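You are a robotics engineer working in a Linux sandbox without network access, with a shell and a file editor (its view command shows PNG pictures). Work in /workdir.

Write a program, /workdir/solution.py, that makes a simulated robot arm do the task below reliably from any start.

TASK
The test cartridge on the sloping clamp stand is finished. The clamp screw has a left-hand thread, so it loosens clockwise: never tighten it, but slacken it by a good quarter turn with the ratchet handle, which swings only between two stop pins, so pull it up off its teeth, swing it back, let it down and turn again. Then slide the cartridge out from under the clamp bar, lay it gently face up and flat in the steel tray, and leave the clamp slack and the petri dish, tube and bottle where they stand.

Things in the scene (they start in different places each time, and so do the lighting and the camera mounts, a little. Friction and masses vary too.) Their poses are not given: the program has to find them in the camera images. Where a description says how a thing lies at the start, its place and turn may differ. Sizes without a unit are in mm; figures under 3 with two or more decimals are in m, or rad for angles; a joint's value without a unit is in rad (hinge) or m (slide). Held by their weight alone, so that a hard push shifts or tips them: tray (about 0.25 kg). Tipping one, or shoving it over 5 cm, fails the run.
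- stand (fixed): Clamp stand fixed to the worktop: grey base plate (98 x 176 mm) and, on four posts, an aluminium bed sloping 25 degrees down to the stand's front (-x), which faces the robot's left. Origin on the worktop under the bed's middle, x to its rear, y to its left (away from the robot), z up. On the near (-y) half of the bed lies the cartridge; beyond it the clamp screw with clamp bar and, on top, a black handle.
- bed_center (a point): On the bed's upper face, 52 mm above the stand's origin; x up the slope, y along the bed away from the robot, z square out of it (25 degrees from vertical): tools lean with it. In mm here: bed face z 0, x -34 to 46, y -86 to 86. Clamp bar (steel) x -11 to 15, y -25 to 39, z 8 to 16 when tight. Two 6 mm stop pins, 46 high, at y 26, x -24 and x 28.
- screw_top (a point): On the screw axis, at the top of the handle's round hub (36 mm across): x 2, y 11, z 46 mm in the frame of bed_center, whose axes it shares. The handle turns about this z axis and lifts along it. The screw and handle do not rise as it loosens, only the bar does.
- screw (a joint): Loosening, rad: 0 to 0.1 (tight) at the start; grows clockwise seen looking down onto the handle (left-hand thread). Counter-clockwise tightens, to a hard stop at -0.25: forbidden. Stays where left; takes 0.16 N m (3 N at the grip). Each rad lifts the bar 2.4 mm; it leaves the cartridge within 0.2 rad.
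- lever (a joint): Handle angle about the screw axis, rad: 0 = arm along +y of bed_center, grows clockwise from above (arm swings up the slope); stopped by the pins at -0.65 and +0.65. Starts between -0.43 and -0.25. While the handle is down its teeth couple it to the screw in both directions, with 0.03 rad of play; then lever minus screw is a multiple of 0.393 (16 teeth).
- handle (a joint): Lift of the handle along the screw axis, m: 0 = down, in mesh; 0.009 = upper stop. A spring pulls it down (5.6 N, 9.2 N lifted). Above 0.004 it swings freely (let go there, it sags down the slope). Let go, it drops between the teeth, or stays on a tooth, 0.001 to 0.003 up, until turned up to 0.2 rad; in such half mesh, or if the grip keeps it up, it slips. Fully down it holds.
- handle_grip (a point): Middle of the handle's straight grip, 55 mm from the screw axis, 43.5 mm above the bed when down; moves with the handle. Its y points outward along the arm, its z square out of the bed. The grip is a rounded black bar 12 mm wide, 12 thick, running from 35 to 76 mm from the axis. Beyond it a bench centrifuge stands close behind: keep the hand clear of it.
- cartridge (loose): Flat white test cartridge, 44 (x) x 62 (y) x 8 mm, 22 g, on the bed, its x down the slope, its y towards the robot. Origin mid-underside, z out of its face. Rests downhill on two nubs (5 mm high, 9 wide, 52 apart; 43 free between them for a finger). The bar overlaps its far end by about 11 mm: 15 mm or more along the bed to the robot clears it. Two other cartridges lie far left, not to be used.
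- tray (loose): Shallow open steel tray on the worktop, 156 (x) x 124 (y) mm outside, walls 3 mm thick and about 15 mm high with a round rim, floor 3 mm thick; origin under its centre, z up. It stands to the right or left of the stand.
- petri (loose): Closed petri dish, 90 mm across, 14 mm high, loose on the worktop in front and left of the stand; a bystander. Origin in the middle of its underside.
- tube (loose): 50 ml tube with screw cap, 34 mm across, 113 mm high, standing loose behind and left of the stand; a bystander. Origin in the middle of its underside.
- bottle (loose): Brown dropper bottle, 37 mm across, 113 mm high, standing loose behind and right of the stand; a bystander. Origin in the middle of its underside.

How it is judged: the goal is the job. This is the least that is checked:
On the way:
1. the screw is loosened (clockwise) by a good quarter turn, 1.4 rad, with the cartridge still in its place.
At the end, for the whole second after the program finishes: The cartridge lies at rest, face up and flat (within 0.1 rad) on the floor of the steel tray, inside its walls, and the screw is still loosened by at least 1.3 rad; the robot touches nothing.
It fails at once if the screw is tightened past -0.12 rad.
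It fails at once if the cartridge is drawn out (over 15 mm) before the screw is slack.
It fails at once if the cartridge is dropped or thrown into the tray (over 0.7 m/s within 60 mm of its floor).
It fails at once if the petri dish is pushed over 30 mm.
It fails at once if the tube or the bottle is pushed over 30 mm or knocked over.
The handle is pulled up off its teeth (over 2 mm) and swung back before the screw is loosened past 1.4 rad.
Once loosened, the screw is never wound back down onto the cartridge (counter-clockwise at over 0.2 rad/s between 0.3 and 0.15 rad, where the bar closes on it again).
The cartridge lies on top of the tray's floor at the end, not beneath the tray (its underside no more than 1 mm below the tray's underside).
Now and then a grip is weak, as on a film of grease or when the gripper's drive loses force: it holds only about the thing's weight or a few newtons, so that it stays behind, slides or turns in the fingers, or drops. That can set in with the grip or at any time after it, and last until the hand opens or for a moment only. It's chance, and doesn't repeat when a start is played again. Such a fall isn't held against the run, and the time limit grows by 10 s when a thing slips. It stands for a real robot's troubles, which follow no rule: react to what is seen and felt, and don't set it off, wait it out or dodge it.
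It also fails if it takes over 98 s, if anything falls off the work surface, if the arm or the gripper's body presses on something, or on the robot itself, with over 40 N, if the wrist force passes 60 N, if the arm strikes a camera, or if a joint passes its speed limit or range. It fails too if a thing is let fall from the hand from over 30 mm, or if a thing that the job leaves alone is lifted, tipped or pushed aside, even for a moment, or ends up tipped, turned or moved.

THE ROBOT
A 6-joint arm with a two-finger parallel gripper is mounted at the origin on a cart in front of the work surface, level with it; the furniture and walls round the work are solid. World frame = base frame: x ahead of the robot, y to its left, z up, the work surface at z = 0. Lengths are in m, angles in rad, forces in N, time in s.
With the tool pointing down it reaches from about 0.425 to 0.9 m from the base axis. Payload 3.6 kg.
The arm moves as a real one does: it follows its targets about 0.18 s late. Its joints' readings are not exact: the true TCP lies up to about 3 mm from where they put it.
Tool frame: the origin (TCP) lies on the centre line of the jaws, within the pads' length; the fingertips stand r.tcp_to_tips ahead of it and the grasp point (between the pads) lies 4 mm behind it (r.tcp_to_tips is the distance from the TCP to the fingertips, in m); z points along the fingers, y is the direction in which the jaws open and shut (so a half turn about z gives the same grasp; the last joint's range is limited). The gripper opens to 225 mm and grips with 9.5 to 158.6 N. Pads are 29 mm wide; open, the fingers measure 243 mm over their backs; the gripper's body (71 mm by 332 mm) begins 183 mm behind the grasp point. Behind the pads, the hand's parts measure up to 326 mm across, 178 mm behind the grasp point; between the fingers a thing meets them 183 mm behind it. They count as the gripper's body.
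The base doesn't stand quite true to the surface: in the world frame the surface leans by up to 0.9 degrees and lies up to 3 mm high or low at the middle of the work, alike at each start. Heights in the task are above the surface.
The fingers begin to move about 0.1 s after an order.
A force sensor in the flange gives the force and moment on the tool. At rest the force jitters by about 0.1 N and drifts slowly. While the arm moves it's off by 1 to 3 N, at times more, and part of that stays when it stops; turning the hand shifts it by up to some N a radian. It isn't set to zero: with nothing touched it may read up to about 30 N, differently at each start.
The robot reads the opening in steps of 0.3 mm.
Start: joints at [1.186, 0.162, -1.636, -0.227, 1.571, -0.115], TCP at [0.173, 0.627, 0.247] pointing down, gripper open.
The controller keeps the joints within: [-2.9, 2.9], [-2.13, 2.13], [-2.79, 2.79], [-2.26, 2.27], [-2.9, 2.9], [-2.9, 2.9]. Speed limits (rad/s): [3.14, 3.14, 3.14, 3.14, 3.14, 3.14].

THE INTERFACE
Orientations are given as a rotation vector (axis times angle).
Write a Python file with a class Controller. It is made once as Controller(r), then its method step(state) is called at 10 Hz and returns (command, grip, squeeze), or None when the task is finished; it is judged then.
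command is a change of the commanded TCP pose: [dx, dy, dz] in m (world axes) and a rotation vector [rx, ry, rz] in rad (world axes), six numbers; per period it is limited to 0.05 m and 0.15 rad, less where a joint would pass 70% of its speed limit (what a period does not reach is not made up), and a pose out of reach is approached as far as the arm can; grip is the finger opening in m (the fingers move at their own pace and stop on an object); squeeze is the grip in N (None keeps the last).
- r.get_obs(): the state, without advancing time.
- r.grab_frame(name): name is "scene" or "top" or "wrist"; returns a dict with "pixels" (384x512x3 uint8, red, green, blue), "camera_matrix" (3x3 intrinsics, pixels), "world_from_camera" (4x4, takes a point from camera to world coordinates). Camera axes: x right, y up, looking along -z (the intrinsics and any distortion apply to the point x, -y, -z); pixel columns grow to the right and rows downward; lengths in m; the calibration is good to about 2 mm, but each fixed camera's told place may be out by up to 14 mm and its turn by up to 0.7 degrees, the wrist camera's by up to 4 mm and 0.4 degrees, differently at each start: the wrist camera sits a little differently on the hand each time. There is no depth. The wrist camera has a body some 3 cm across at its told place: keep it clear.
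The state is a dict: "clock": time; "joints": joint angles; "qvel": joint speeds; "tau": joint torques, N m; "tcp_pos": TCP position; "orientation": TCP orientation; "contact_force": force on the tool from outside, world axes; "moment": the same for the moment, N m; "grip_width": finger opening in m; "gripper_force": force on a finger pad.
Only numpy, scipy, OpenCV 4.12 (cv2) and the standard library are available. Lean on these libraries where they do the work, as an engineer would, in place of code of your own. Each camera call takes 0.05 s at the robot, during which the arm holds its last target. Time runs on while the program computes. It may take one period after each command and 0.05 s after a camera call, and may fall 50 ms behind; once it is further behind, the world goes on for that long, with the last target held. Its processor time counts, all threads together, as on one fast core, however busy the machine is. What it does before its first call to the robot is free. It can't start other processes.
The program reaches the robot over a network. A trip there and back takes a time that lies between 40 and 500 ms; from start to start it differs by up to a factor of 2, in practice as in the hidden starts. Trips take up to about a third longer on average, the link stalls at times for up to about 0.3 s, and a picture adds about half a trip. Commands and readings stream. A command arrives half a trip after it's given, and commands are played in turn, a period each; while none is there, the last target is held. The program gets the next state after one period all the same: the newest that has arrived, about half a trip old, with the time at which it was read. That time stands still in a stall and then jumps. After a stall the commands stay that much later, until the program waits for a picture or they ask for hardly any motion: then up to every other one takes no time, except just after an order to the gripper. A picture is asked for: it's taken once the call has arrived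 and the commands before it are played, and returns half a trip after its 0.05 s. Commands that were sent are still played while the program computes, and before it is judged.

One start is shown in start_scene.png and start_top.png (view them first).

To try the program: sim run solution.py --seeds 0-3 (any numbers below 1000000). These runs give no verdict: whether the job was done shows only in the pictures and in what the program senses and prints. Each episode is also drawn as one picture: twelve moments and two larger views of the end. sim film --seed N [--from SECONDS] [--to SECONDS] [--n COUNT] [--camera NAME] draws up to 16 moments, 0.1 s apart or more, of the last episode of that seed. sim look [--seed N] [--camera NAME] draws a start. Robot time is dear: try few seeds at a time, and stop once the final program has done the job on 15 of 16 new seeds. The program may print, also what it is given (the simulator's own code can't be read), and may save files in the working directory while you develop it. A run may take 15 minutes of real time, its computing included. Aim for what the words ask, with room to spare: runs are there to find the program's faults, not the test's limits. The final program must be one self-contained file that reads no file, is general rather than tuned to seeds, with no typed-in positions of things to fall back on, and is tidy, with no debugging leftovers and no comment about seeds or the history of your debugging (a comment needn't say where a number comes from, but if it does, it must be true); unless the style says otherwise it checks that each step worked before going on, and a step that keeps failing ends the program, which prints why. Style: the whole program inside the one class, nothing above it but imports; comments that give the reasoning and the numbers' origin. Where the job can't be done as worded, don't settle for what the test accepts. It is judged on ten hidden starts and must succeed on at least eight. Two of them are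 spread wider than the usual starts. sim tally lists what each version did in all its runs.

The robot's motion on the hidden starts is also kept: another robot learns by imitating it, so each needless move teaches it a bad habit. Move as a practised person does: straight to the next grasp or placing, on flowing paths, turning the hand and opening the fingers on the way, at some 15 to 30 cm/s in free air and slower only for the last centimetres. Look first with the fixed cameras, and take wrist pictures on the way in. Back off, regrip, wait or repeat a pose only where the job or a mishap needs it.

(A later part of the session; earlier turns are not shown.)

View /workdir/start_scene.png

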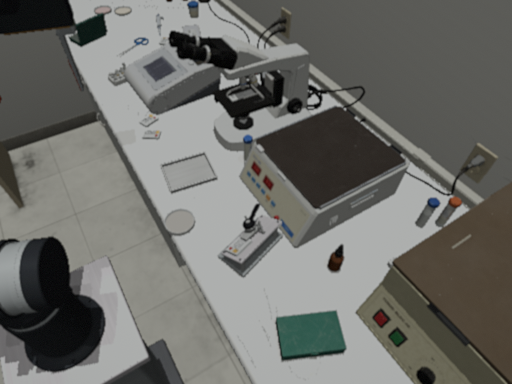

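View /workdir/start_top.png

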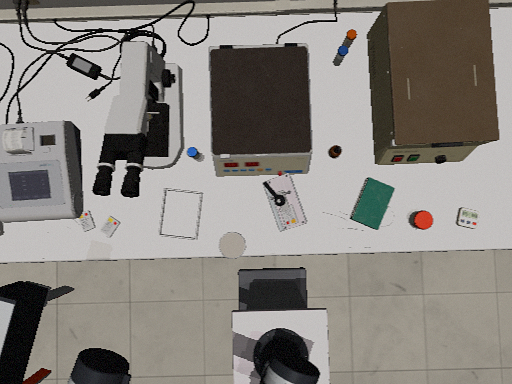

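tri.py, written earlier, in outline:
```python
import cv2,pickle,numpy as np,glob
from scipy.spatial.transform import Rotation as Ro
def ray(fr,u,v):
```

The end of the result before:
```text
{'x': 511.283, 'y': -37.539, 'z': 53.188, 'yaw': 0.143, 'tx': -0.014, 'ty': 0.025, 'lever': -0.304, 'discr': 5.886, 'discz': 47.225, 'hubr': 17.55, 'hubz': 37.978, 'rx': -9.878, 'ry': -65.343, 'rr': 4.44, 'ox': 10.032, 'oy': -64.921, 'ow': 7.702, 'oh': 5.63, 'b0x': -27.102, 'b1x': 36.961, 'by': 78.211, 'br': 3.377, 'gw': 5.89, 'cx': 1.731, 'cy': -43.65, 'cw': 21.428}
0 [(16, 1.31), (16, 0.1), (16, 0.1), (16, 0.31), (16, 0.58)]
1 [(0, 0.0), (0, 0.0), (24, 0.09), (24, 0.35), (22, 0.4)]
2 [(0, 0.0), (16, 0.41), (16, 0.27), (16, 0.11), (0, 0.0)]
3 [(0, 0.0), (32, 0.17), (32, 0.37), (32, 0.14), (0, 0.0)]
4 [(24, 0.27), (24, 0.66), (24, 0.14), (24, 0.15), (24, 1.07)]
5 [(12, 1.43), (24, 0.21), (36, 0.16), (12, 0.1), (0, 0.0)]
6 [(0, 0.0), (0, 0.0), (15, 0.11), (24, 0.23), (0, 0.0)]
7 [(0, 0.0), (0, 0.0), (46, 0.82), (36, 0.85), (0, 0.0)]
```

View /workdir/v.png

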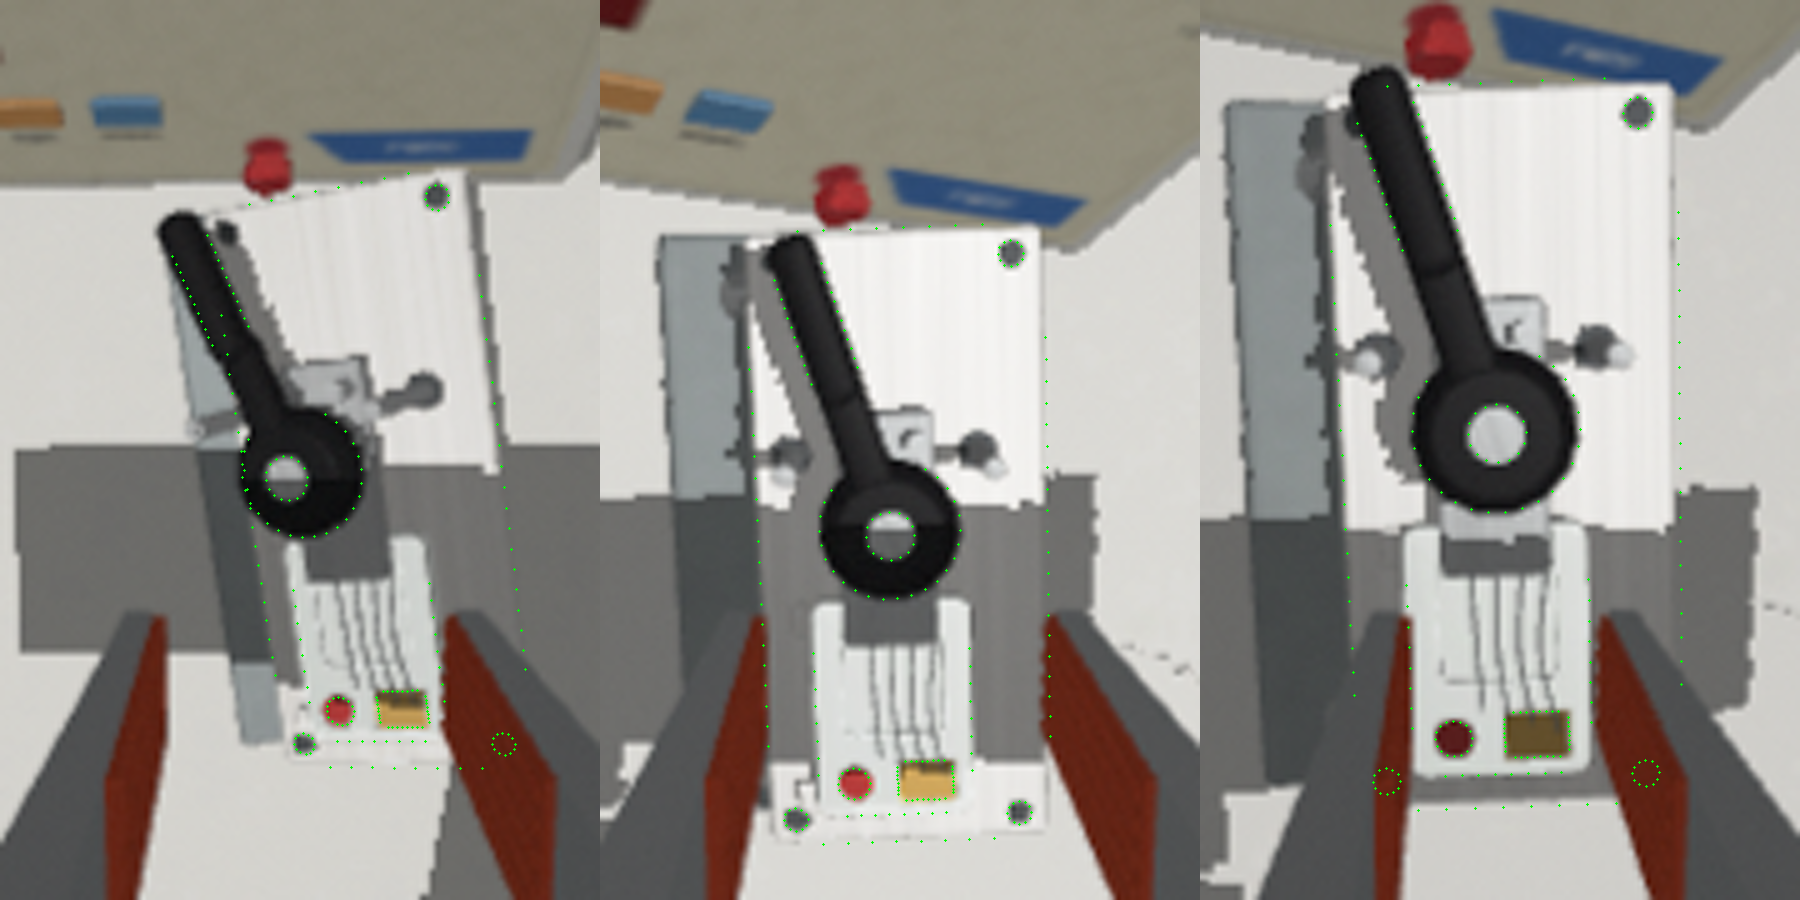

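```bash
cd /workdir; python3 - <<'E'
s=open('probe1.py').read()
s=s[:s.index('    def main')]+'''
    def touch(s,d,name):
        for i in range(6): yield s.to(s.p,s.R)
        f0=s.st['contact_force'].copy()
        for i in range(45):
            yield s.to(s.p+d*.0005,s.R)
            f=-(s.st['contact_force']-f0)@d
            if f>1.5: print(name,s.p.round(4),s.st['tcp_pos'].round(4),round(f,1))
            if f>5: break
        for i in range(7):
            yield s.to(s.p,s.R); print(name,'hold',s.p.round(4),s.st['tcp_pos'].round(4),round(-(s.st['contact_force']-f0)@d,1))
    def main(s):
        Rd=Ro.from_euler('x',np.pi); s.g=.03; dn=np.array([0,0,-1.])
        yield from s.move(np.array([.40,.42,.2]),Rd,1.6); yield from s.shot(3)
        yield from s.move(np.array([.42,.27,.10]),Rd,1.2); yield from s.shot(3)
        yield from s.move(np.array([.42,.40,.06]),Rd,1.); yield from s.shot(3)
        yield from s.move(np.array([.44,.40,.018]),Rd,.6); yield from s.touch(dn,'table')
        B=(Ro.from_euler('z',.143-np.pi/2)*Ro.from_euler('y',-25,degrees=True)); M=B.as_matrix(); O=np.array([.5113,-.0375,.0532])
        Rt=Ro.from_matrix(np.c_[M[:,1],M[:,0],-M[:,2]])
        yield from s.move(np.array([.44,.36,.14]),Rd,.8); s.g=.1
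        yield from s.move(O+M@[.002,0,.1],Rt,2.); yield from s.shot(); s.g=.056
        yield from s.move(O+M@[.002,-.045,.05],Rt,1.); yield from s.shot()
        yield from s.move(O+M@[.002,-.045,.015],Rt,.8); yield from s.touch(-M[:,2],'bed')
        yield from s.move(O+M@[.002,-.045,.06],Rt,.6); s.g=.03
        yield from s.move(np.array([.49,-.24,.1]),Rd,1.5); yield from s.shot()
        yield from s.move(np.array([.49,-.24,.02]),Rd,.8); yield from s.touch(dn,'tray')
        pickle.dump((s.log,s.fr),open('/workdir/d/p2.pkl','wb'))
'''
open('probe2.py','w').write(s)
E
sim run probe2.py --seeds 0; python3 -c "
import cv2,pickle,numpy as np
log,fr=pickle.load(open('d/p2.pkl','rb'))
im=[f[0]['pixels'][...,::-1] for f in fr]
cv2.imwrite('v.png',np.vstack([np.hstack(im[0:3]),np.hstack(im[3:6])]))"
```

View /workdir/v.png

```text
seed 0: stopped at 8.81 s: the force at the wrist passed 60 N (8.81 s)
  peaks (forces smoothed over 0.04 s; joint_speed as a share of its limit): {'wrist_N': 60.33, 'joint_speed': 0.23}
  printed:
    table [0.44  0.4   0.009] [0.4402 0.4003 0.0112] 6.5
    table hold [0.44  0.4   0.009] [0.4402 0.4003 0.0111] 27.8
    table hold [0.44  0.4   0.009] [0.4402 0.4003 0.011 ] 43.2
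seed 0 drawn, picture: /workdir/pics/film_3_0.png
1 run
Traceback (most recent call last):
  File "<string>", line 3, in <module>
    log,fr=pickle.load(open('d/p2.pkl','rb'))
                       ~~~~^^^^^^^^^^^^^^^^^
FileNotFoundError: [Errno 2] No such file or directory: 'd/p2.pkl'
```

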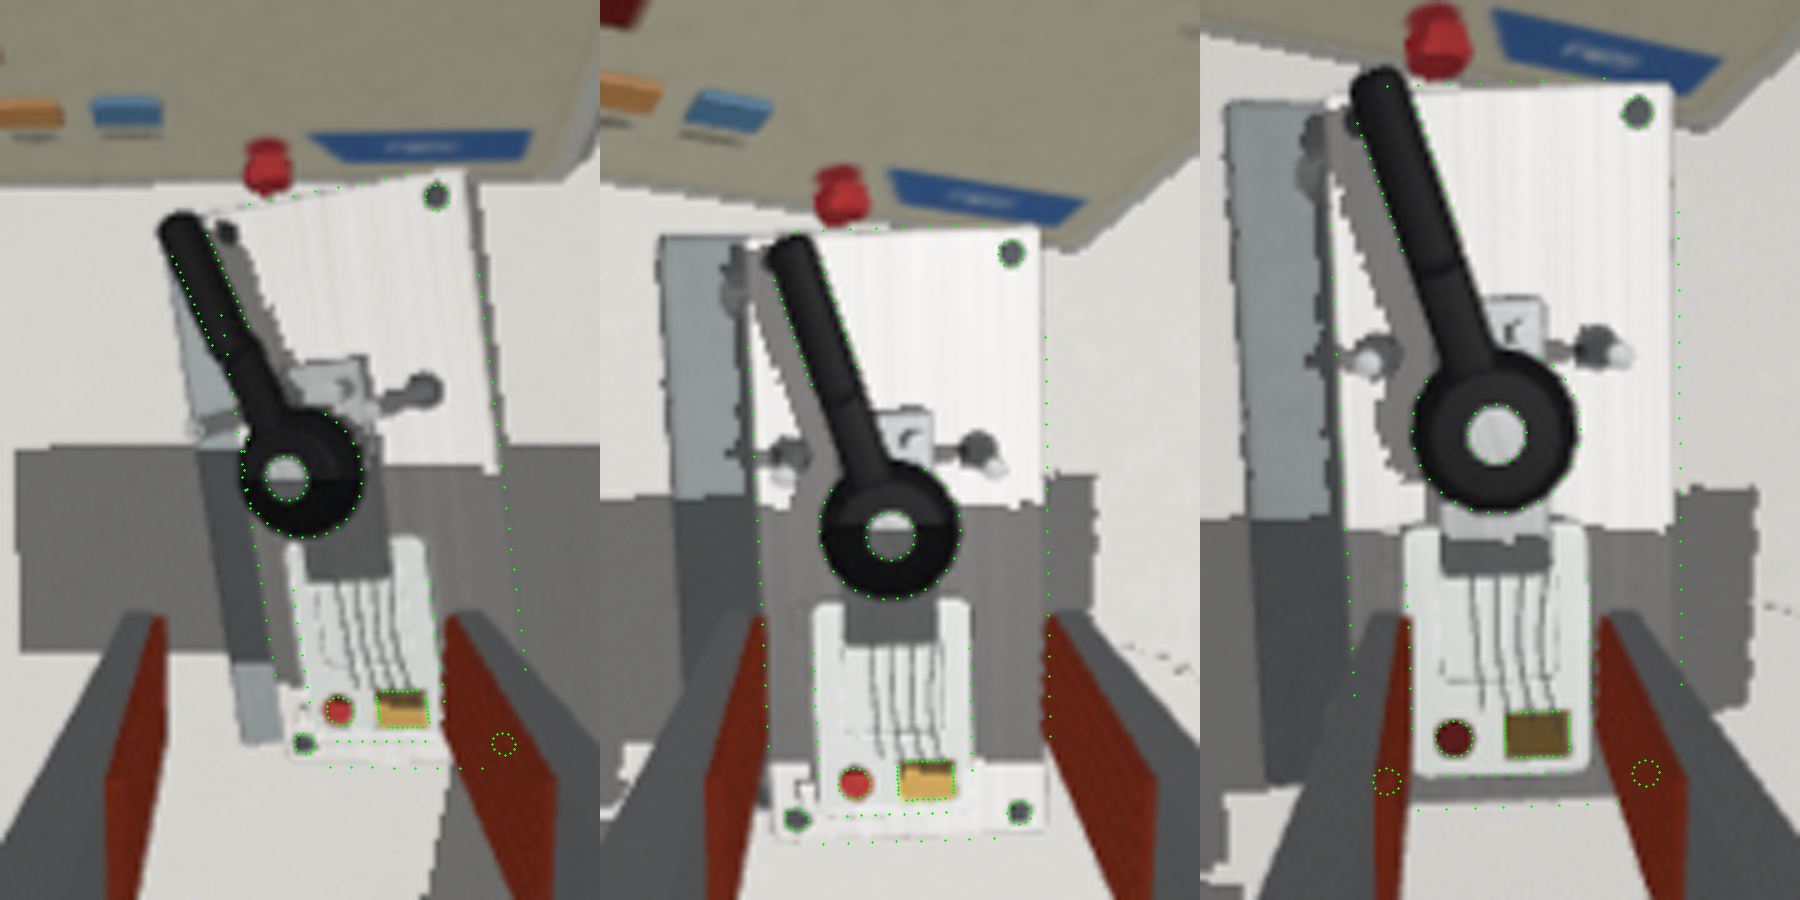

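```bash
cd /workdir; python3 - <<'E'
s=open('probe2.py').read()
a=s.index('    def touch');b=s.index('    def main')
s=s[:a]+'''    def touch(s,d,name):
        pickle.dump((s.log,s.fr),open('/workdir/d/p2.pkl','wb'))
        for i in range(6): yield s.to(s.p,s.R)
        f0=s.st['contact_force'].copy()
        for i in range(50):
            yield s.to(s.p+d*.0002,s.R)
            f=-(s.st['contact_force']-f0)@d
            if f>2: print(name,s.p.round(4),s.st['tcp_pos'].round(4),round(f,1)); break
        yield s.to(s.p-d*.004,s.R)
'''+s[b:].replace("yield from s.move(np.array([.44,.40,.018]),Rd,.6); yield from s.touch(dn,'table')","").replace("[.44,.36,.14]","[.43,.33,.14]").replace("-.045,.015]","-.045,.012]").replace("-.24,.02]","-.24,.016]")
open('probe2.py','w').write(s)
E
sim run probe2.py --seeds 0; python3 -c "
import cv2,pickle,numpy as np
log,fr=pickle.load(open('d/p2.pkl','rb'))
im=[f[0]['pixels'][...,::-1] for f in fr]
cv2.imwrite('v.png',np.vstack([np.hstack(im[0:3]),np.hstack(im[3:6])]))"
```

View /workdir/v.png

```text
seed 0: ran (22.77 s)
  peaks (forces smoothed over 0.04 s; joint_speed as a share of its limit): {'wrist_N': 28.56, 'joint_speed': 0.24}
  printed:
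    bed [ 0.4665 -0.0424  0.0613] [ 0.4667 -0.0417  0.0625] 8.5
    tray [ 0.49  -0.24   0.011] [ 0.4902 -0.2398  0.0123] 4.1
seed 0 drawn, picture: /workdir/pics/film_4_0.png
1 run
```

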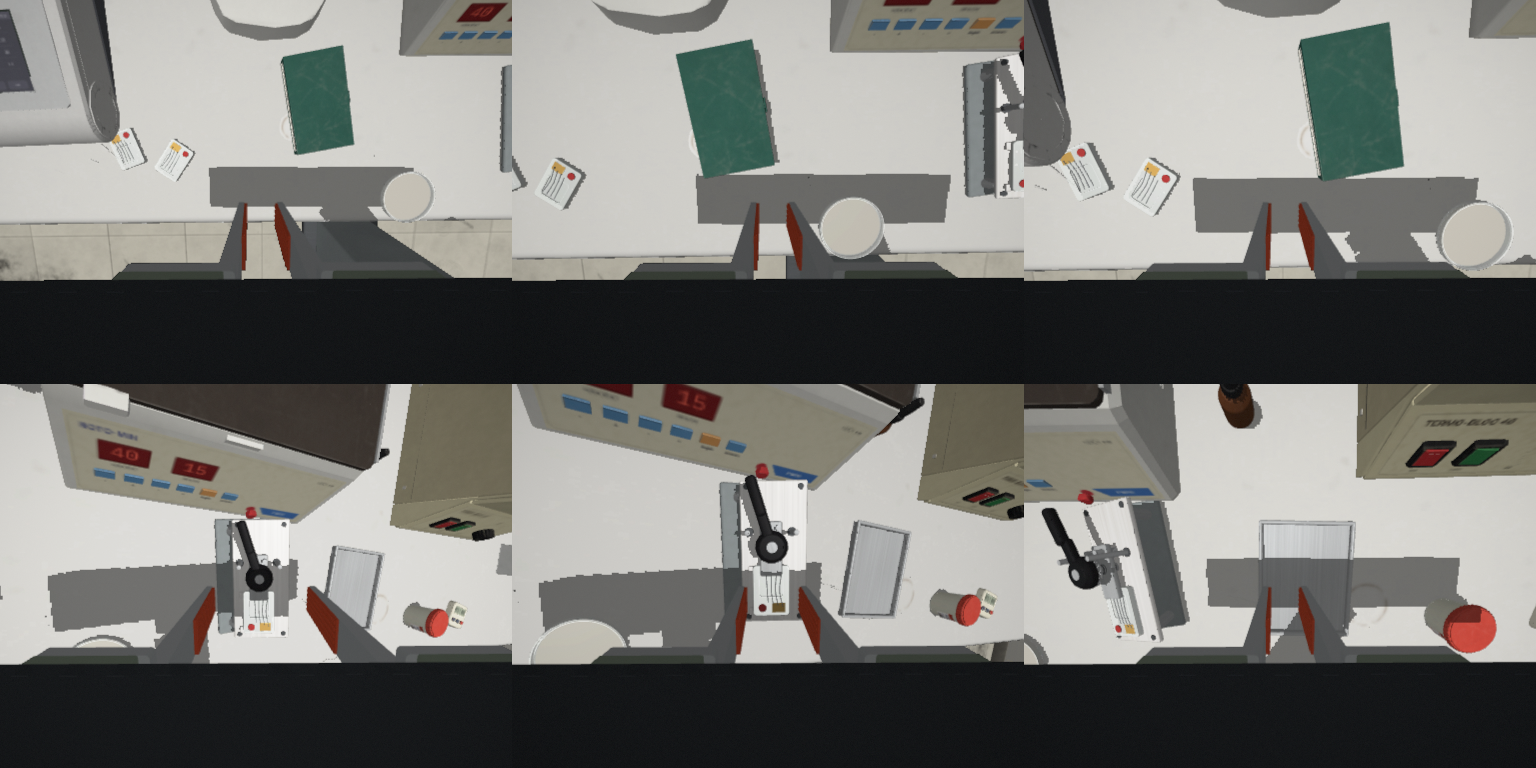

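```bash
cd /workdir; cat > part1.py <<'E'
import cv2
import numpy as np
from scipy.ndimage import map_coordinates
from scipy.optimize import least_squares
from scipy.spatial.transform import Rotation, Slerp


class Controller:
    """Slackens the clamp with the ratchet, draws the cartridge out and lays it in the tray.

    The job is a generator that yields one command a period. Poses are 4x4 matrices, in m.
    The arm is stiff (some 30 N/mm) and its readings come late, so heights are found by eye
    and the force sensor serves to check each step, not to feel for surfaces.
    """

    class Failed(Exception):
        """A step cannot be made to work; the text says why."""

    # Stand, in the frame of bed_center, from the task.
    SLOPE, BED_HEIGHT = np.radians(25), 0.052
    AXIS = np.array([0.002, 0.011, 0.0])
    GRIP_HEIGHT = 0.0435
    LEVER_START = -0.34                     # middle of the range it starts in
    TOOTH, PLAY = 2 * np.pi / 16, 0.03
    SEAT = np.array([0.002, -0.045, 0.0])   # cartridge's place, midway between the nubs
    # Measured in wrist pictures: three of the bed's bolts (the handle hides the fourth), and
    # the cartridge's red dot and orange patch, in axes that match the bed's when it is seated.
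    BOLTS = ((-0.026, -0.078), (0.038, -0.078), (0.038, 0.078))
    DOT, PATCH = np.array([-0.0116, -0.0212, 0.008]), np.array([0.0083, -0.0208, 0.008])

    # ------------------------------------------------------------------ geometry

    @staticmethod
    def pose(position=(0, 0, 0), rotvec=(0, 0, 0)):
        T = np.eye(4)
        T[:3, :3], T[:3, 3] = Rotation.from_rotvec(rotvec).as_matrix(), position
        return T

    @staticmethod
    def apply(T, points):
        return np.asarray(points) @ T[:3, :3].T + T[:3, 3]

    def bed_pose(self, hub, yaw):
        """The bed whose hub's top is at `hub` and whose y axis points `yaw` from world x."""
        bed = self.pose(rotvec=(0, 0, yaw - np.pi / 2)) @ self.pose(rotvec=(0, -self.SLOPE, 0))
        bed[:3, 3] = hub - bed[:3, :3] @ (self.AXIS + (0, 0, 0.046))
        return bed

    # ------------------------------------------------------------------ picture tools

    @staticmethod
    def project(frame, points):
        K, C = frame["camera_matrix"], frame["world_from_camera"]
        q = (points - C[:3, 3]) @ C[:3, :3]
        return np.stack([K[0, 2] - K[0, 0] * q[..., 0] / q[..., 2],
                         K[1, 2] + K[1, 1] * q[..., 1] / q[..., 2]], -1)

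    def flatten(self, frame, plane, half, cell):
        """The picture redrawn on the xy plane of `plane`: a map with columns along x and rows
        along y, reaching `half` to either side, and the world position of each of its cells."""
        x, y = np.meshgrid(*[np.arange(-h, h, cell) for h in half])
        points = self.apply(plane, np.dstack([x, y, 0 * x]))
        uv = self.project(frame, points).astype(np.float32)
        image = cv2.remap(frame["pixels"].astype(np.float32), uv, None, cv2.INTER_LINEAR,
                          borderMode=cv2.BORDER_REPLICATE)
        return image, points

    @staticmethod
    def balanced(image):
        """Colours relative to the white worktop or bed, which takes out the light's tint."""
        sample = image[::3, ::3].reshape(-1, 3)
        level = sample.sum(1)
        return image / np.median(sample[level >= np.percentile(level, 60)], axis=0)

    @staticmethod
    def blobs(mask, points, cell, least, most):
        """World centres of the mask's blobs whose area lies between `least` and `most` mm2."""
        count, labels, stats, _ = cv2.connectedComponentsWithStats(mask.astype(np.uint8))
        area = stats[:, cv2.CC_STAT_AREA] * (cell * 1e3) ** 2
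        return [points[labels == i].mean(0) for i in range(1, count) if least < area[i] < most]

    @staticmethod
    def circle(centre, radius, sign, channel, angles=np.arange(16) * np.pi / 8):
        """Edge samples, one a row: point, direction in which `channel` falls, channel."""
        out = np.c_[np.cos(angles), np.sin(angles), 0 * angles]
        return np.c_[centre + radius * out, sign * out, np.full(len(out), channel)]

    @staticmethod
    def line(a, b, falls, channel, count=8):
        return np.c_[np.linspace(a, b, count + 2)[1:-1], np.tile([*falls, channel], (count, 1))]

    def moved(self, T, edges):
        return np.c_[self.apply(T, edges[:, :3]), edges[:, 3:6] @ T[:3, :3].T, edges[:, 6]]

    def find_edges(self, frame, edges, reach):
        """Seeks each sample's edge within `reach` pixels along its normal. The channels are
        0 brightness, 1 redness and 2 orangeness. Returns the pixels, normals and contrasts."""
        uv = self.project(frame, edges[:, :3])
        along = np.cross(edges[:, 3:6], edges[:, :3] - frame["world_from_camera"][:3, 3]) \
            if False else None
        normal = self.project(frame, edges[:, :3] + 1e-4 * edges[:, 3:6]) - uv
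        normal /= np.linalg.norm(normal, axis=1, keepdims=True)
        offset = np.arange(-reach - 0.75, reach + 0.76, 0.25)
        rays = uv[:, None] + offset[:, None] * normal[:, None]
        rgb = np.stack([map_coordinates(frame["pixels"][..., c], [rays[..., 1], rays[..., 0]],
                                        output=float, order=1, mode="nearest")
                        for c in range(3)], -1)
        mix = np.array([[1 / 3, 1 / 3, 1 / 3], [1, -0.5, -0.5], [1, 0, -1]])
        value = np.einsum("nsc,nc->ns", rgb, mix[edges[:, 6].astype(int)])
        fall, offset = value[:, :-6] - value[:, 6:], offset[3:-3]
        contrast = fall.max(1)
        weight = np.clip(fall - 0.5 * contrast[:, None], 0, None)
        weight *= np.abs(offset - offset[fall.argmax(1), None]) <= 1.5
        shift = weight @ offset / (weight.sum(1) + 1e-9)
        return uv + shift[:, None] * normal, normal, contrast
E
python3 - <<'E'
s=open('/workdir/part1.py').read()
s=s.replace('''        along = np.cross(edges[:, 3:6], edges[:, :3] - frame["world_from_camera"][:3, 3]) \\
            if False else None
''','')
s+='''
    # ------------------------------------------------------------------ finding things

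    def find_handle(self, frame, plane, half, cell, angles):
        """Matches the handle's black keyhole outline. Returns the hub, the arm's angle from
        the plane's x axis and the correlation."""
        image, points = self.flatten(frame, plane, half, cell)
        image = np.log(image.mean(2) + 20)
        n = int(0.09 / cell)
        x, y = np.meshgrid(*[np.arange(-n, n + 1) * cell] * 2)
        radius = np.hypot(x, y)
        best = (None, 0.0, -1.0)
        for angle in angles:
            along, across = x * np.cos(angle) + y * np.sin(angle), y * np.cos(angle) - x * np.sin(angle)
            outside = np.minimum(radius - 0.018, np.hypot(across, along - along.clip(0, 0.07)) - 0.006)
            shape = np.clip(np.maximum(outside, 0.006 - radius) / 0.004, -0.5, 0.5)
            mask = outside < 0.009
            kernel = (mask * (shape - shape[mask].mean())).astype(np.float32)
            weight = (mask / mask.sum()).astype(np.float32)
            mean, square = cv2.filter2D(image, -1, weight), cv2.filter2D(image ** 2, -1, weight)
            # The 0.03 keeps faint look-alikes on blank ground from scoring well.
            spread = np.sqrt(np.maximum(square - mean ** 2, 0) + 0.03)
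            score = cv2.filter2D(image, -1, kernel) / (spread * mask.sum() * shape[mask].std())
            if score.max() > best[2]:
                best = (points.reshape(-1, 3)[score.argmax()], angle, score.max())
        return best

    def find_tray(self, frame, plane, half):
        """Matches the tray's rim, four thin lines round a plain pale floor. Returns its pose,
        with x along its length, and the share of the rim that was seen."""
        cell = 0.002
        image, points = self.flatten(frame, plane, half, cell)
        colour = self.balanced(image)
        grey = cv2.GaussianBlur(np.log(colour.mean(2) + 0.05), (0, 0), 0.8)
        gx, gy = cv2.Sobel(grey, -1, 1, 0, scale=1 / 8), cv2.Sobel(grey, -1, 0, 1, scale=1 / 8)
        busy = np.maximum(np.hypot(gx, gy) > 0.03, np.ptp(colour, axis=2) > 0.3 * colour.max(2))
        busy = np.maximum(busy, colour.max(2) < 0.3).astype(np.float32)
        x, y = np.meshgrid(*[np.arange(-52, 53) * cell] * 2)
        best = (None, -1.0)
        for angle in np.arange(-np.pi / 2, np.pi / 2, np.pi / 48):
            c, s = np.float32(np.cos(angle)), np.float32(np.sin(angle))
            u, v = x * c + y * s, y * c - x * s
            gu, gv = np.abs(gx * c + gy * s), np.abs(gy * c - gx * s)
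            score = 0
            for g, other, band in ((gu, gv, (np.abs(np.abs(u) - 0.076) < 0.004) & (np.abs(v) < 0.056)),
                                   (gv, gu, (np.abs(np.abs(v) - 0.060) < 0.004) & (np.abs(u) < 0.072))):
                score = score + cv2.filter2D(np.clip((g - other) / 0.03, 0, 1), -1, band / band.sum()) / 2
            floor = (np.abs(u) < 0.064) & (np.abs(v) < 0.048)
            score = score - 0.6 * cv2.filter2D(busy, -1, floor / floor.sum())
            if score.max() > best[1]:
                best = (self.pose(points.reshape(-1, 3)[score.argmax()], (0, 0, angle)), score.max())
        return best
'''
open('/workdir/part1.py','w').write(s)
E
cat > t1.py <<'E'
import cv2,pickle,glob,numpy as np,time
cv2.setNumThreads(1)
from part1 import Controller
c=Controller.__new__(Controller)
o,f=pickle.load(open(glob.glob('d/s0*')[0],'rb'));out=[]
for i in range(2,62):
    fr=dict(f['top'],pixels=cv2.imread('d/top_%d.png'%i)[...,::-1])
    t=time.process_time();h,a,s=c.find_handle(fr,c.pose((.6,0,.094)),(.25,.45),.003,np.arange(-.7,1.5,.08));t1=time.process_time()
    T,q=c.find_tray(fr,c.pose((.57,0.05,.012)),(.27,.6));t2=time.process_time()
    print(i,h.round(3),round(a-.34,2),round(s,2),T[:2,3].round(3),round(np.arctan2(T[1,0],T[0,0]),2),round(q,2),round(t1-t,2),round(t2-t1,2))
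    im=fr['pixels'][...,::-1].copy()
    cv2.polylines(im,[(c.project(fr,c.apply(T,[[.085,.069,0],[.085,-.069,0],[-.085,-.069,0],[-.085,.069,0]]))*8).astype(int)],True,(0,0,255),1,cv2.LINE_AA,3)
    cv2.polylines(im,[(c.project(fr,np.array([h,h+.07*np.array([np.cos(a),np.sin(a),0])]))*8).astype(int)],True,(0,255,0),1,cv2.LINE_AA,3)
    out.append(im[130:270,100:420])
cv2.imwrite('v.png',np.vstack([np.hstack(out[i*6:i*6+6]) for i in range(10)]))
E
python3 t1.py
```

View /workdir/v.png

```text
2 [0.518 0.009 0.094] 0.16 0.76 [ 0.558 -0.224] 0.07 0.77 0.29 1.36
3 [0.506 0.057 0.094] 0.72 0.85 [0.486 0.398] -0.07 0.83 0.2 1.29
4 [0.527 0.039 0.094] 0.08 0.85 [ 0.614 -0.198] 0.2 0.74 0.29 1.79
5 [0.542 0.069 0.094] 0.16 0.83 [ 0.476 -0.228] 0.07 0.87 0.28 1.47
6 [0.548 0.036 0.094] 0.4 0.78 [0.544 0.444] 0.13 0.65 0.21 1.28
7 [0.533 0.009 0.094] -0.4 0.84 [ 0.526 -0.252] -0.07 0.85 0.23 1.36
8 [0.509 0.081 0.094] 0.16 0.86 [0.5   0.358] -0.13 0.79 0.24 1.34
9 [ 0.542 -0.006  0.094] 0.32 0.83 [0.498 0.32 ] -0.0 0.84 0.25 1.39
10 [0.554 0.018 0.094] 0.08 0.75 [0.482 0.346] 0.13 0.7 0.24 1.41
11 [ 0.488 -0.06   0.094] -0.08 0.84 [0.434 0.418] -0.07 0.86 0.22 1.52
12 [0.509 0.048 0.094] 0.24 0.88 [0.452 0.346] -0.26 0.75 0.27 1.61
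13 [0.557 0.066 0.094] 0.08 0.81 [ 0.526 -0.234] -0.07 0.83 0.26 1.53
14 [0.527 0.015 0.094] 0.4 0.85 [0.462 0.38 ] 0.13 0.78 0.25 1.55
15 [0.542 0.063 0.094] -0.0 0.78 [ 0.52  -0.318] 0.13 0.81 0.23 1.31
16 [0.542 0.018 0.094] 0.16 0.85 [ 0.462 -0.196] -0.13 0.83 0.23 1.37
17 [ 0.557 -0.015  0.094] 0.24 0.76 [0.584 0.348] -0.07 0.75 0.24 1.36
18 [0.503 0.006 0.094] -0.24 0.87 [0.518 0.366] -0.07 0.84 0.26 1.45
19 [0.542 0.042 0.094] 0.16 0.81 [0.438 0.35 ] 0.07 0.77 0.25 1.42
20 [0.506 0.072 0.094] 0.48 0.81 [ 0.606 -0.198] 0.07 0.85 0.25 1.65
21 [0.524 0.057 0.094] -0.0 0.75 [ 0.5   -0.282] -0.13 0.87 0.3 1.77
22 [ 0.509 -0.006  0.094] 0.24 0.87 [0.556 0.364] 0.07 0.86 0.26 1.51
23 [0.548 0.066 0.094] -0.0 0.79 [0.54  0.382] -0.07 0.75 0.26 1.58
24 [0.488 0.096 0.094] 0.64 0.84 [ 0.302 -0.55 ] -1.57 0.73 0.28 1.53
25 [ 0.536 -0.111  0.094] 0.32 0.75 [ 0.502 -0.282] 0.07 0.73 0.22 1.33
26 [0.527 0.009 0.094] 0.32 0.8 [0.56 0.42] -0.0 0.89 0.22 1.24
27 [0.551 0.027 0.094] 0.08 0.86 [0.576 0.436] -0.07 0.75 0.21 1.22
28 [0.548 0.096 0.094] -0.0 0.83 [ 0.546 -0.166] -0.07 0.85 0.21 1.31
29 [ 0.5   -0.003  0.094] 0.08 0.87 [0.526 0.396] 0.13 0.69 0.26 1.53
30 [ 0.485 -0.057  0.094] 0.4 0.8 [0.5   0.426] -0.13 0.72 0.24 1.32
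31 [ 0.545 -0.009  0.094] 0.16 0.83 [0.534 0.368] 0.07 0.84 0.23 1.27
32 [ 0.503 -0.072  0.094] -0.48 0.84 [ 0.464 -0.278] -0.07 0.84 0.23 1.31
33 [0.503 0.024 0.094] 0.32 0.85 [0.486 0.302] 0.2 0.82 0.23 1.32
34 [0.512 0.024 0.094] 0.56 0.74 [ 0.492 -0.318] 0.2 0.82 0.23 1.2
35 [0.521 0.03  0.094] 0.4 0.74 [0.464 0.422] 0.13 0.83 0.21 1.19
36 [0.497 0.057 0.094] 0.16 0.78 [ 0.614 -0.218] -0.07 0.85 0.21 1.25
37 [0.524 0.045 0.094] 0.32 0.87 [0.59 0.31] 0.13 0.81 0.22 1.49
38 [ 0.515 -0.006  0.094] 0.24 0.82 [ 0.44  -0.244] -0.13 0.75 0.24 1.28
39 [0.548 0.024 0.094] 0.16 0.85 [0.54 0.36] 0.13 0.8 0.21 1.2
40 [0.533 0.036 0.094] -0.0 0.79 [0.468 0.362] -0.2 0.84 0.21 1.25
41 [0.521 0.066 0.094] 0.32 0.79 [0.424 0.336] 0.07 0.8 0.21 1.24
42 [0.518 0.033 0.094] 0.24 0.75 [0.522 0.404] -0.07 0.86 0.2 1.15
43 [ 0.542 -0.024  0.094] 0.4 0.85 [ 0.498 -0.312] 0.2 0.84 0.19 1.12
44 [0.47  0.063 0.094] 0.88 0.85 [0.45  0.428] 0.2 0.77 0.19 1.16
45 [0.524 0.039 0.094] 0.16 0.82 [ 0.5   -0.288] 0.07 0.81 0.19 1.21
46 [ 0.557 -0.033  0.094] 0.32 0.76 [0.462 0.322] 0.13 0.76 0.21 1.32
47 [0.548 0.078 0.094] 0.32 0.86 [0.524 0.314] 0.07 0.82 0.21 1.23
48 [0.515 0.039 0.094] 0.32 0.84 [ 0.548 -0.322] -0.13 0.87 0.2 1.16
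49 [0.521 0.036 0.094] 0.24 0.77 [0.596 0.302] 0.13 0.75 0.2 1.23
50 [0.53  0.069 0.094] 0.4 0.81 [0.532 0.404] 0.13 0.74 0.21 1.2
51 [0.554 0.027 0.094] 0.08 0.87 [0.562 0.382] 0.13 0.83 0.23 1.35
52 [0.536 0.042 0.094] -0.0 0.82 [0.49 0.36] 0.13 0.57 0.21 1.15
53 [0.545 0.045 0.094] 0.32 0.83 [ 0.494 -0.26 ] -0.2 0.8 0.2 1.18
54 [ 0.503 -0.006  0.094] 0.16 0.73 [0.516 0.396] -0.0 0.89 0.22 1.17
55 [0.542 0.09  0.094] 0.08 0.83 [0.522 0.436] -0.07 0.79 0.2 1.37
56 [ 0.533 -0.015  0.094] 0.32 0.84 [ 0.488 -0.264] -0.13 0.82 0.25 1.4
57 [0.524 0.012 0.094] 0.16 0.87 [ 0.434 -0.26 ] -0.13 0.79 0.2 1.16
58 [0.53  0.087 0.094] 0.4 0.75 [ 0.514 -0.158] 0.07 0.84 0.24 1.52
59 [ 0.503 -0.018  0.094] -0.08 0.87 [ 0.506 -0.242] -0.2 0.8 0.29 1.7
60 [ 0.527 -0.036  0.094] 0.48 0.77 [ 0.476 -0.26 ] 0.07 0.84 0.29 1.45
61 [ 0.515 -0.012  0.094] 0.16 0.88 [0.562 0.396] 0.07 0.81 0.22 1.22
```

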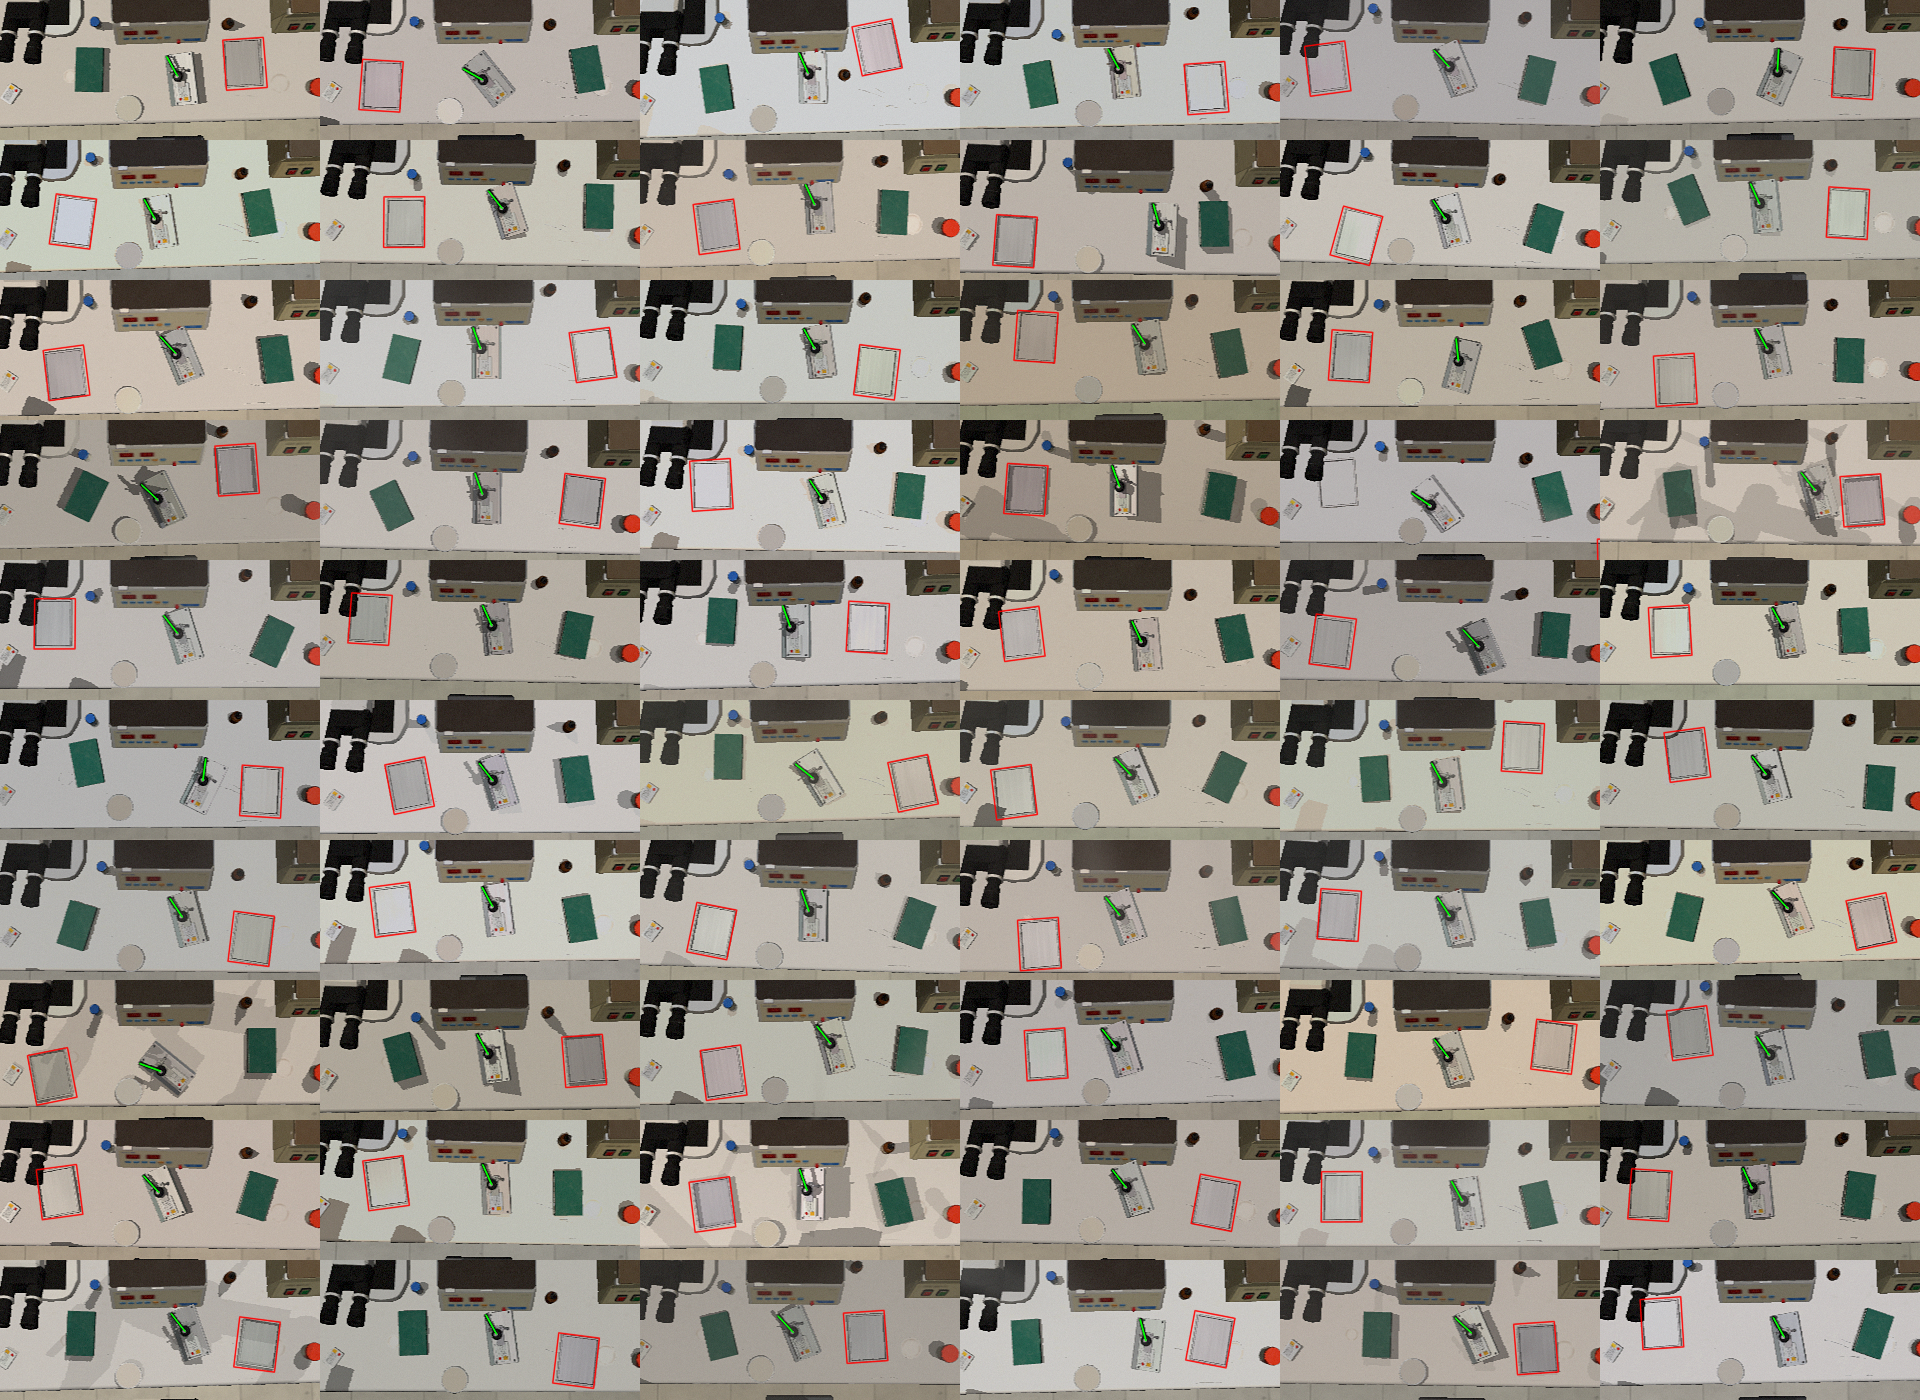

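```bash
cd /workdir; cat > t2.py <<'E'
import numpy as np
from part1 import Controller
c=Controller.__new__(Controller)
def ik(T):
    z=T[:3,2];W=T[:3,3]-.3798*z;r=np.sqrt(W[0]**2+W[1]**2-.0748**2);q1=np.arctan2(W[1],W[0])-np.arctan2(.0748,r)
    zr=z[0]*np.cos(q1)+z[1]*np.sin(q1);d=np.array([-z[2],zr])/np.hypot(z[2],zr);J=np.array([r,W[2]-.2799])-.2409*d
    return np.r_[J,np.arccos(np.clip((J@J-.4294**2-.3445**2)/(2*.4294*.3445),-1,1))]
H=np.eye(4);H[:3,:3]=[[0,1,0],[1,0,0],[0,0,-1]]
print(ik(c.pose((.425,0,.01),(np.pi,0,0))))
for h,y in [((.52,-.02),.14),((.52,0),0),((.52,0),.3),((.5,0),.3),((.5,0.02),.5),((.49,.06),.65),((.46,.03),.88),((.475,-.08),.4),((.49,-.09),-.48),((.48,-.08),-.08)]:
    B=c.bed_pose(np.array([*h,.096]),y)
    print(h,y,'cart',[ik(B@c.pose((.013,-.067,.013))@H@c.pose(rotvec=(0,p,0))).round(2).tolist() for p in (.15,0,-.1,-.2,-.3)],'look',ik(B@c.pose((.002,-.01,.1))@H).round(2),'grip',ik(B@c.pose((-.02,.058,.04))@H).round(2))
E
python3 t2.py
```

```text
[0.17746582 0.1099     2.64056352]
(0.52, -0.02) 0.14 cart [[0.14, 0.08, 2.79], [0.19, 0.13, 2.58], [0.23, 0.15, 2.45], [0.27, 0.17, 2.32], [0.31, 0.19, 2.18]] look [0.25 0.21 2.28] grip [0.32 0.15 2.22]
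(0.52, 0) 0 cart [[0.16, 0.11, 2.68], [0.22, 0.15, 2.48], [0.26, 0.17, 2.35], [0.3, 0.19, 2.22], [0.34, 0.21, 2.08]] look [0.29 0.23 2.17] grip [0.35 0.17 2.12]
(0.52, 0) 0.3 cart [[0.12, 0.07, 2.85], [0.17, 0.11, 2.65], [0.21, 0.14, 2.52], [0.25, 0.16, 2.39], [0.29, 0.18, 2.25]] look [0.23 0.2  2.36] grip [0.3  0.14 2.29]
(0.5, 0) 0.3 cart [[0.1, 0.07, 2.91], [0.15, 0.11, 2.7], [0.19, 0.14, 2.56], [0.23, 0.16, 2.43], [0.27, 0.18, 2.3]] look [0.21 0.2  2.4 ] grip [0.28 0.14 2.34]
(0.5, 0.02) 0.5 cart [[0.09, 0.05, 2.99], [0.14, 0.09, 2.78], [0.17, 0.12, 2.65], [0.21, 0.14, 2.52], [0.25, 0.16, 2.39]] look [0.18 0.18 2.5 ] grip [0.25 0.12 2.44]
(0.49, 0.06) 0.65 cart [[0.08, 0.04, 3.06], [0.12, 0.08, 2.83], [0.16, 0.11, 2.7], [0.19, 0.13, 2.57], [0.23, 0.15, 2.45]] look [0.17 0.17 2.55] grip [0.23 0.11 2.49]
(0.46, 0.03) 0.88 cart [[0.04, 0.02, 3.14], [0.08, 0.05, 3.06], [0.1, 0.07, 2.91], [0.13, 0.09, 2.8], [0.16, 0.11, 2.69]] look [0.09 0.14 2.76] grip [0.16 0.08 2.73]
(0.475, -0.08) 0.4 cart [[0.07, 0.04, 3.14], [0.11, 0.08, 2.88], [0.14, 0.1, 2.75], [0.18, 0.12, 2.62], [0.21, 0.14, 2.5]] look [0.15 0.17 2.6 ] grip [0.22 0.11 2.54]
(0.49, -0.09) -0.48 cart [[0.2, 0.15, 2.53], [0.25, 0.18, 2.35], [0.28, 0.2, 2.24], [0.32, 0.22, 2.12], [0.36, 0.22, 2.0]] look [0.32 0.26 2.03] grip [0.37 0.19 2.01]
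(0.48, -0.08) -0.08 cart [[0.12, 0.1, 2.81], [0.17, 0.14, 2.61], [0.21, 0.16, 2.47], [0.25, 0.18, 2.34], [0.29, 0.2, 2.21]] look [0.24 0.23 2.29] grip [0.3  0.16 2.25]
```

```bash
cd /workdir; python3 -c "
from tri import *
o,f=pickle.load(open(glob.glob('d/s0*')[0],'rb')); F+= [f['scene'],f['top']]
def bp(fr,u,v,z):
    o,d=ray(fr,u,v);return o+d*(z-o[2])/d[2]
hub=np.array([.520,-.0188,.096])
for i,uv in ((8,(200+421/8-.5,185+254/8-.5)),(9,(230+447/8-.5,150+425/8-.5))):
    d=hub-bp(F[i],*uv,.096);print(d);F[i]['world_from_camera'][:3,3]+=d
print('tipR',tri((8,120+215/4,180/4),(9,50+342/4,60+530/4)),'tipL',tri((8,120+183/4,125/4),(9,50+226/4,60+520/4)))
print('tipR w',tri((1,65,140),(9,50+342/4,60+538/4)), F[1]['world_from_camera'][:3,3])
print('ring',tri((8,120+334/4,185/4),(9,50+362/4,60+420/4)))
print('head top corner',tri((8,120+452/4,180/4),(9,50+405/4,60+290/4)))
print('stage corner',tri((8,120+440/4,435/4),(9,50+492/4,60+385/4)))
print('head low',bp(F[8],120+440/4,245/4,.30),bp(F[8],120+440/4,245/4,.28),bp(F[8],120+420/4,280/4,.26))
cv2.imwrite('v.png',cv2.resize(np.clip(F[1]['pixels'][:220,:300,::-1]*3.,0,255).astype('u1'),None,fx=4,fy=4))
"
```

View /workdir/v.png

```text
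[-0.0026 -0.0099  0.    ]
[-0.007  -0.0011 -0.    ]
tipR (array([0.543 , 0.3731, 0.3996]), [0.0029, 0.0029]) tipL (array([0.5505, 0.4417, 0.4065]), [0.0014, 0.0014])
tipR w (array([0.5391, 0.3715, 0.3968]), [0.0021, 0.0021]) [0.556  0.3138 0.4864]
ring (array([0.6181, 0.3665, 0.374 ]), [0.0023, 0.0023])
head top corner (array([0.701 , 0.3445, 0.3604]), [0.0003, 0.0003])
stage corner (array([0.6607, 0.3254, 0.1708]), [0.0003, 0.0003])
head low [0.6986 0.3683 0.3   ] [0.7143 0.3985 0.28  ] [0.6922 0.395  0.26  ]
```

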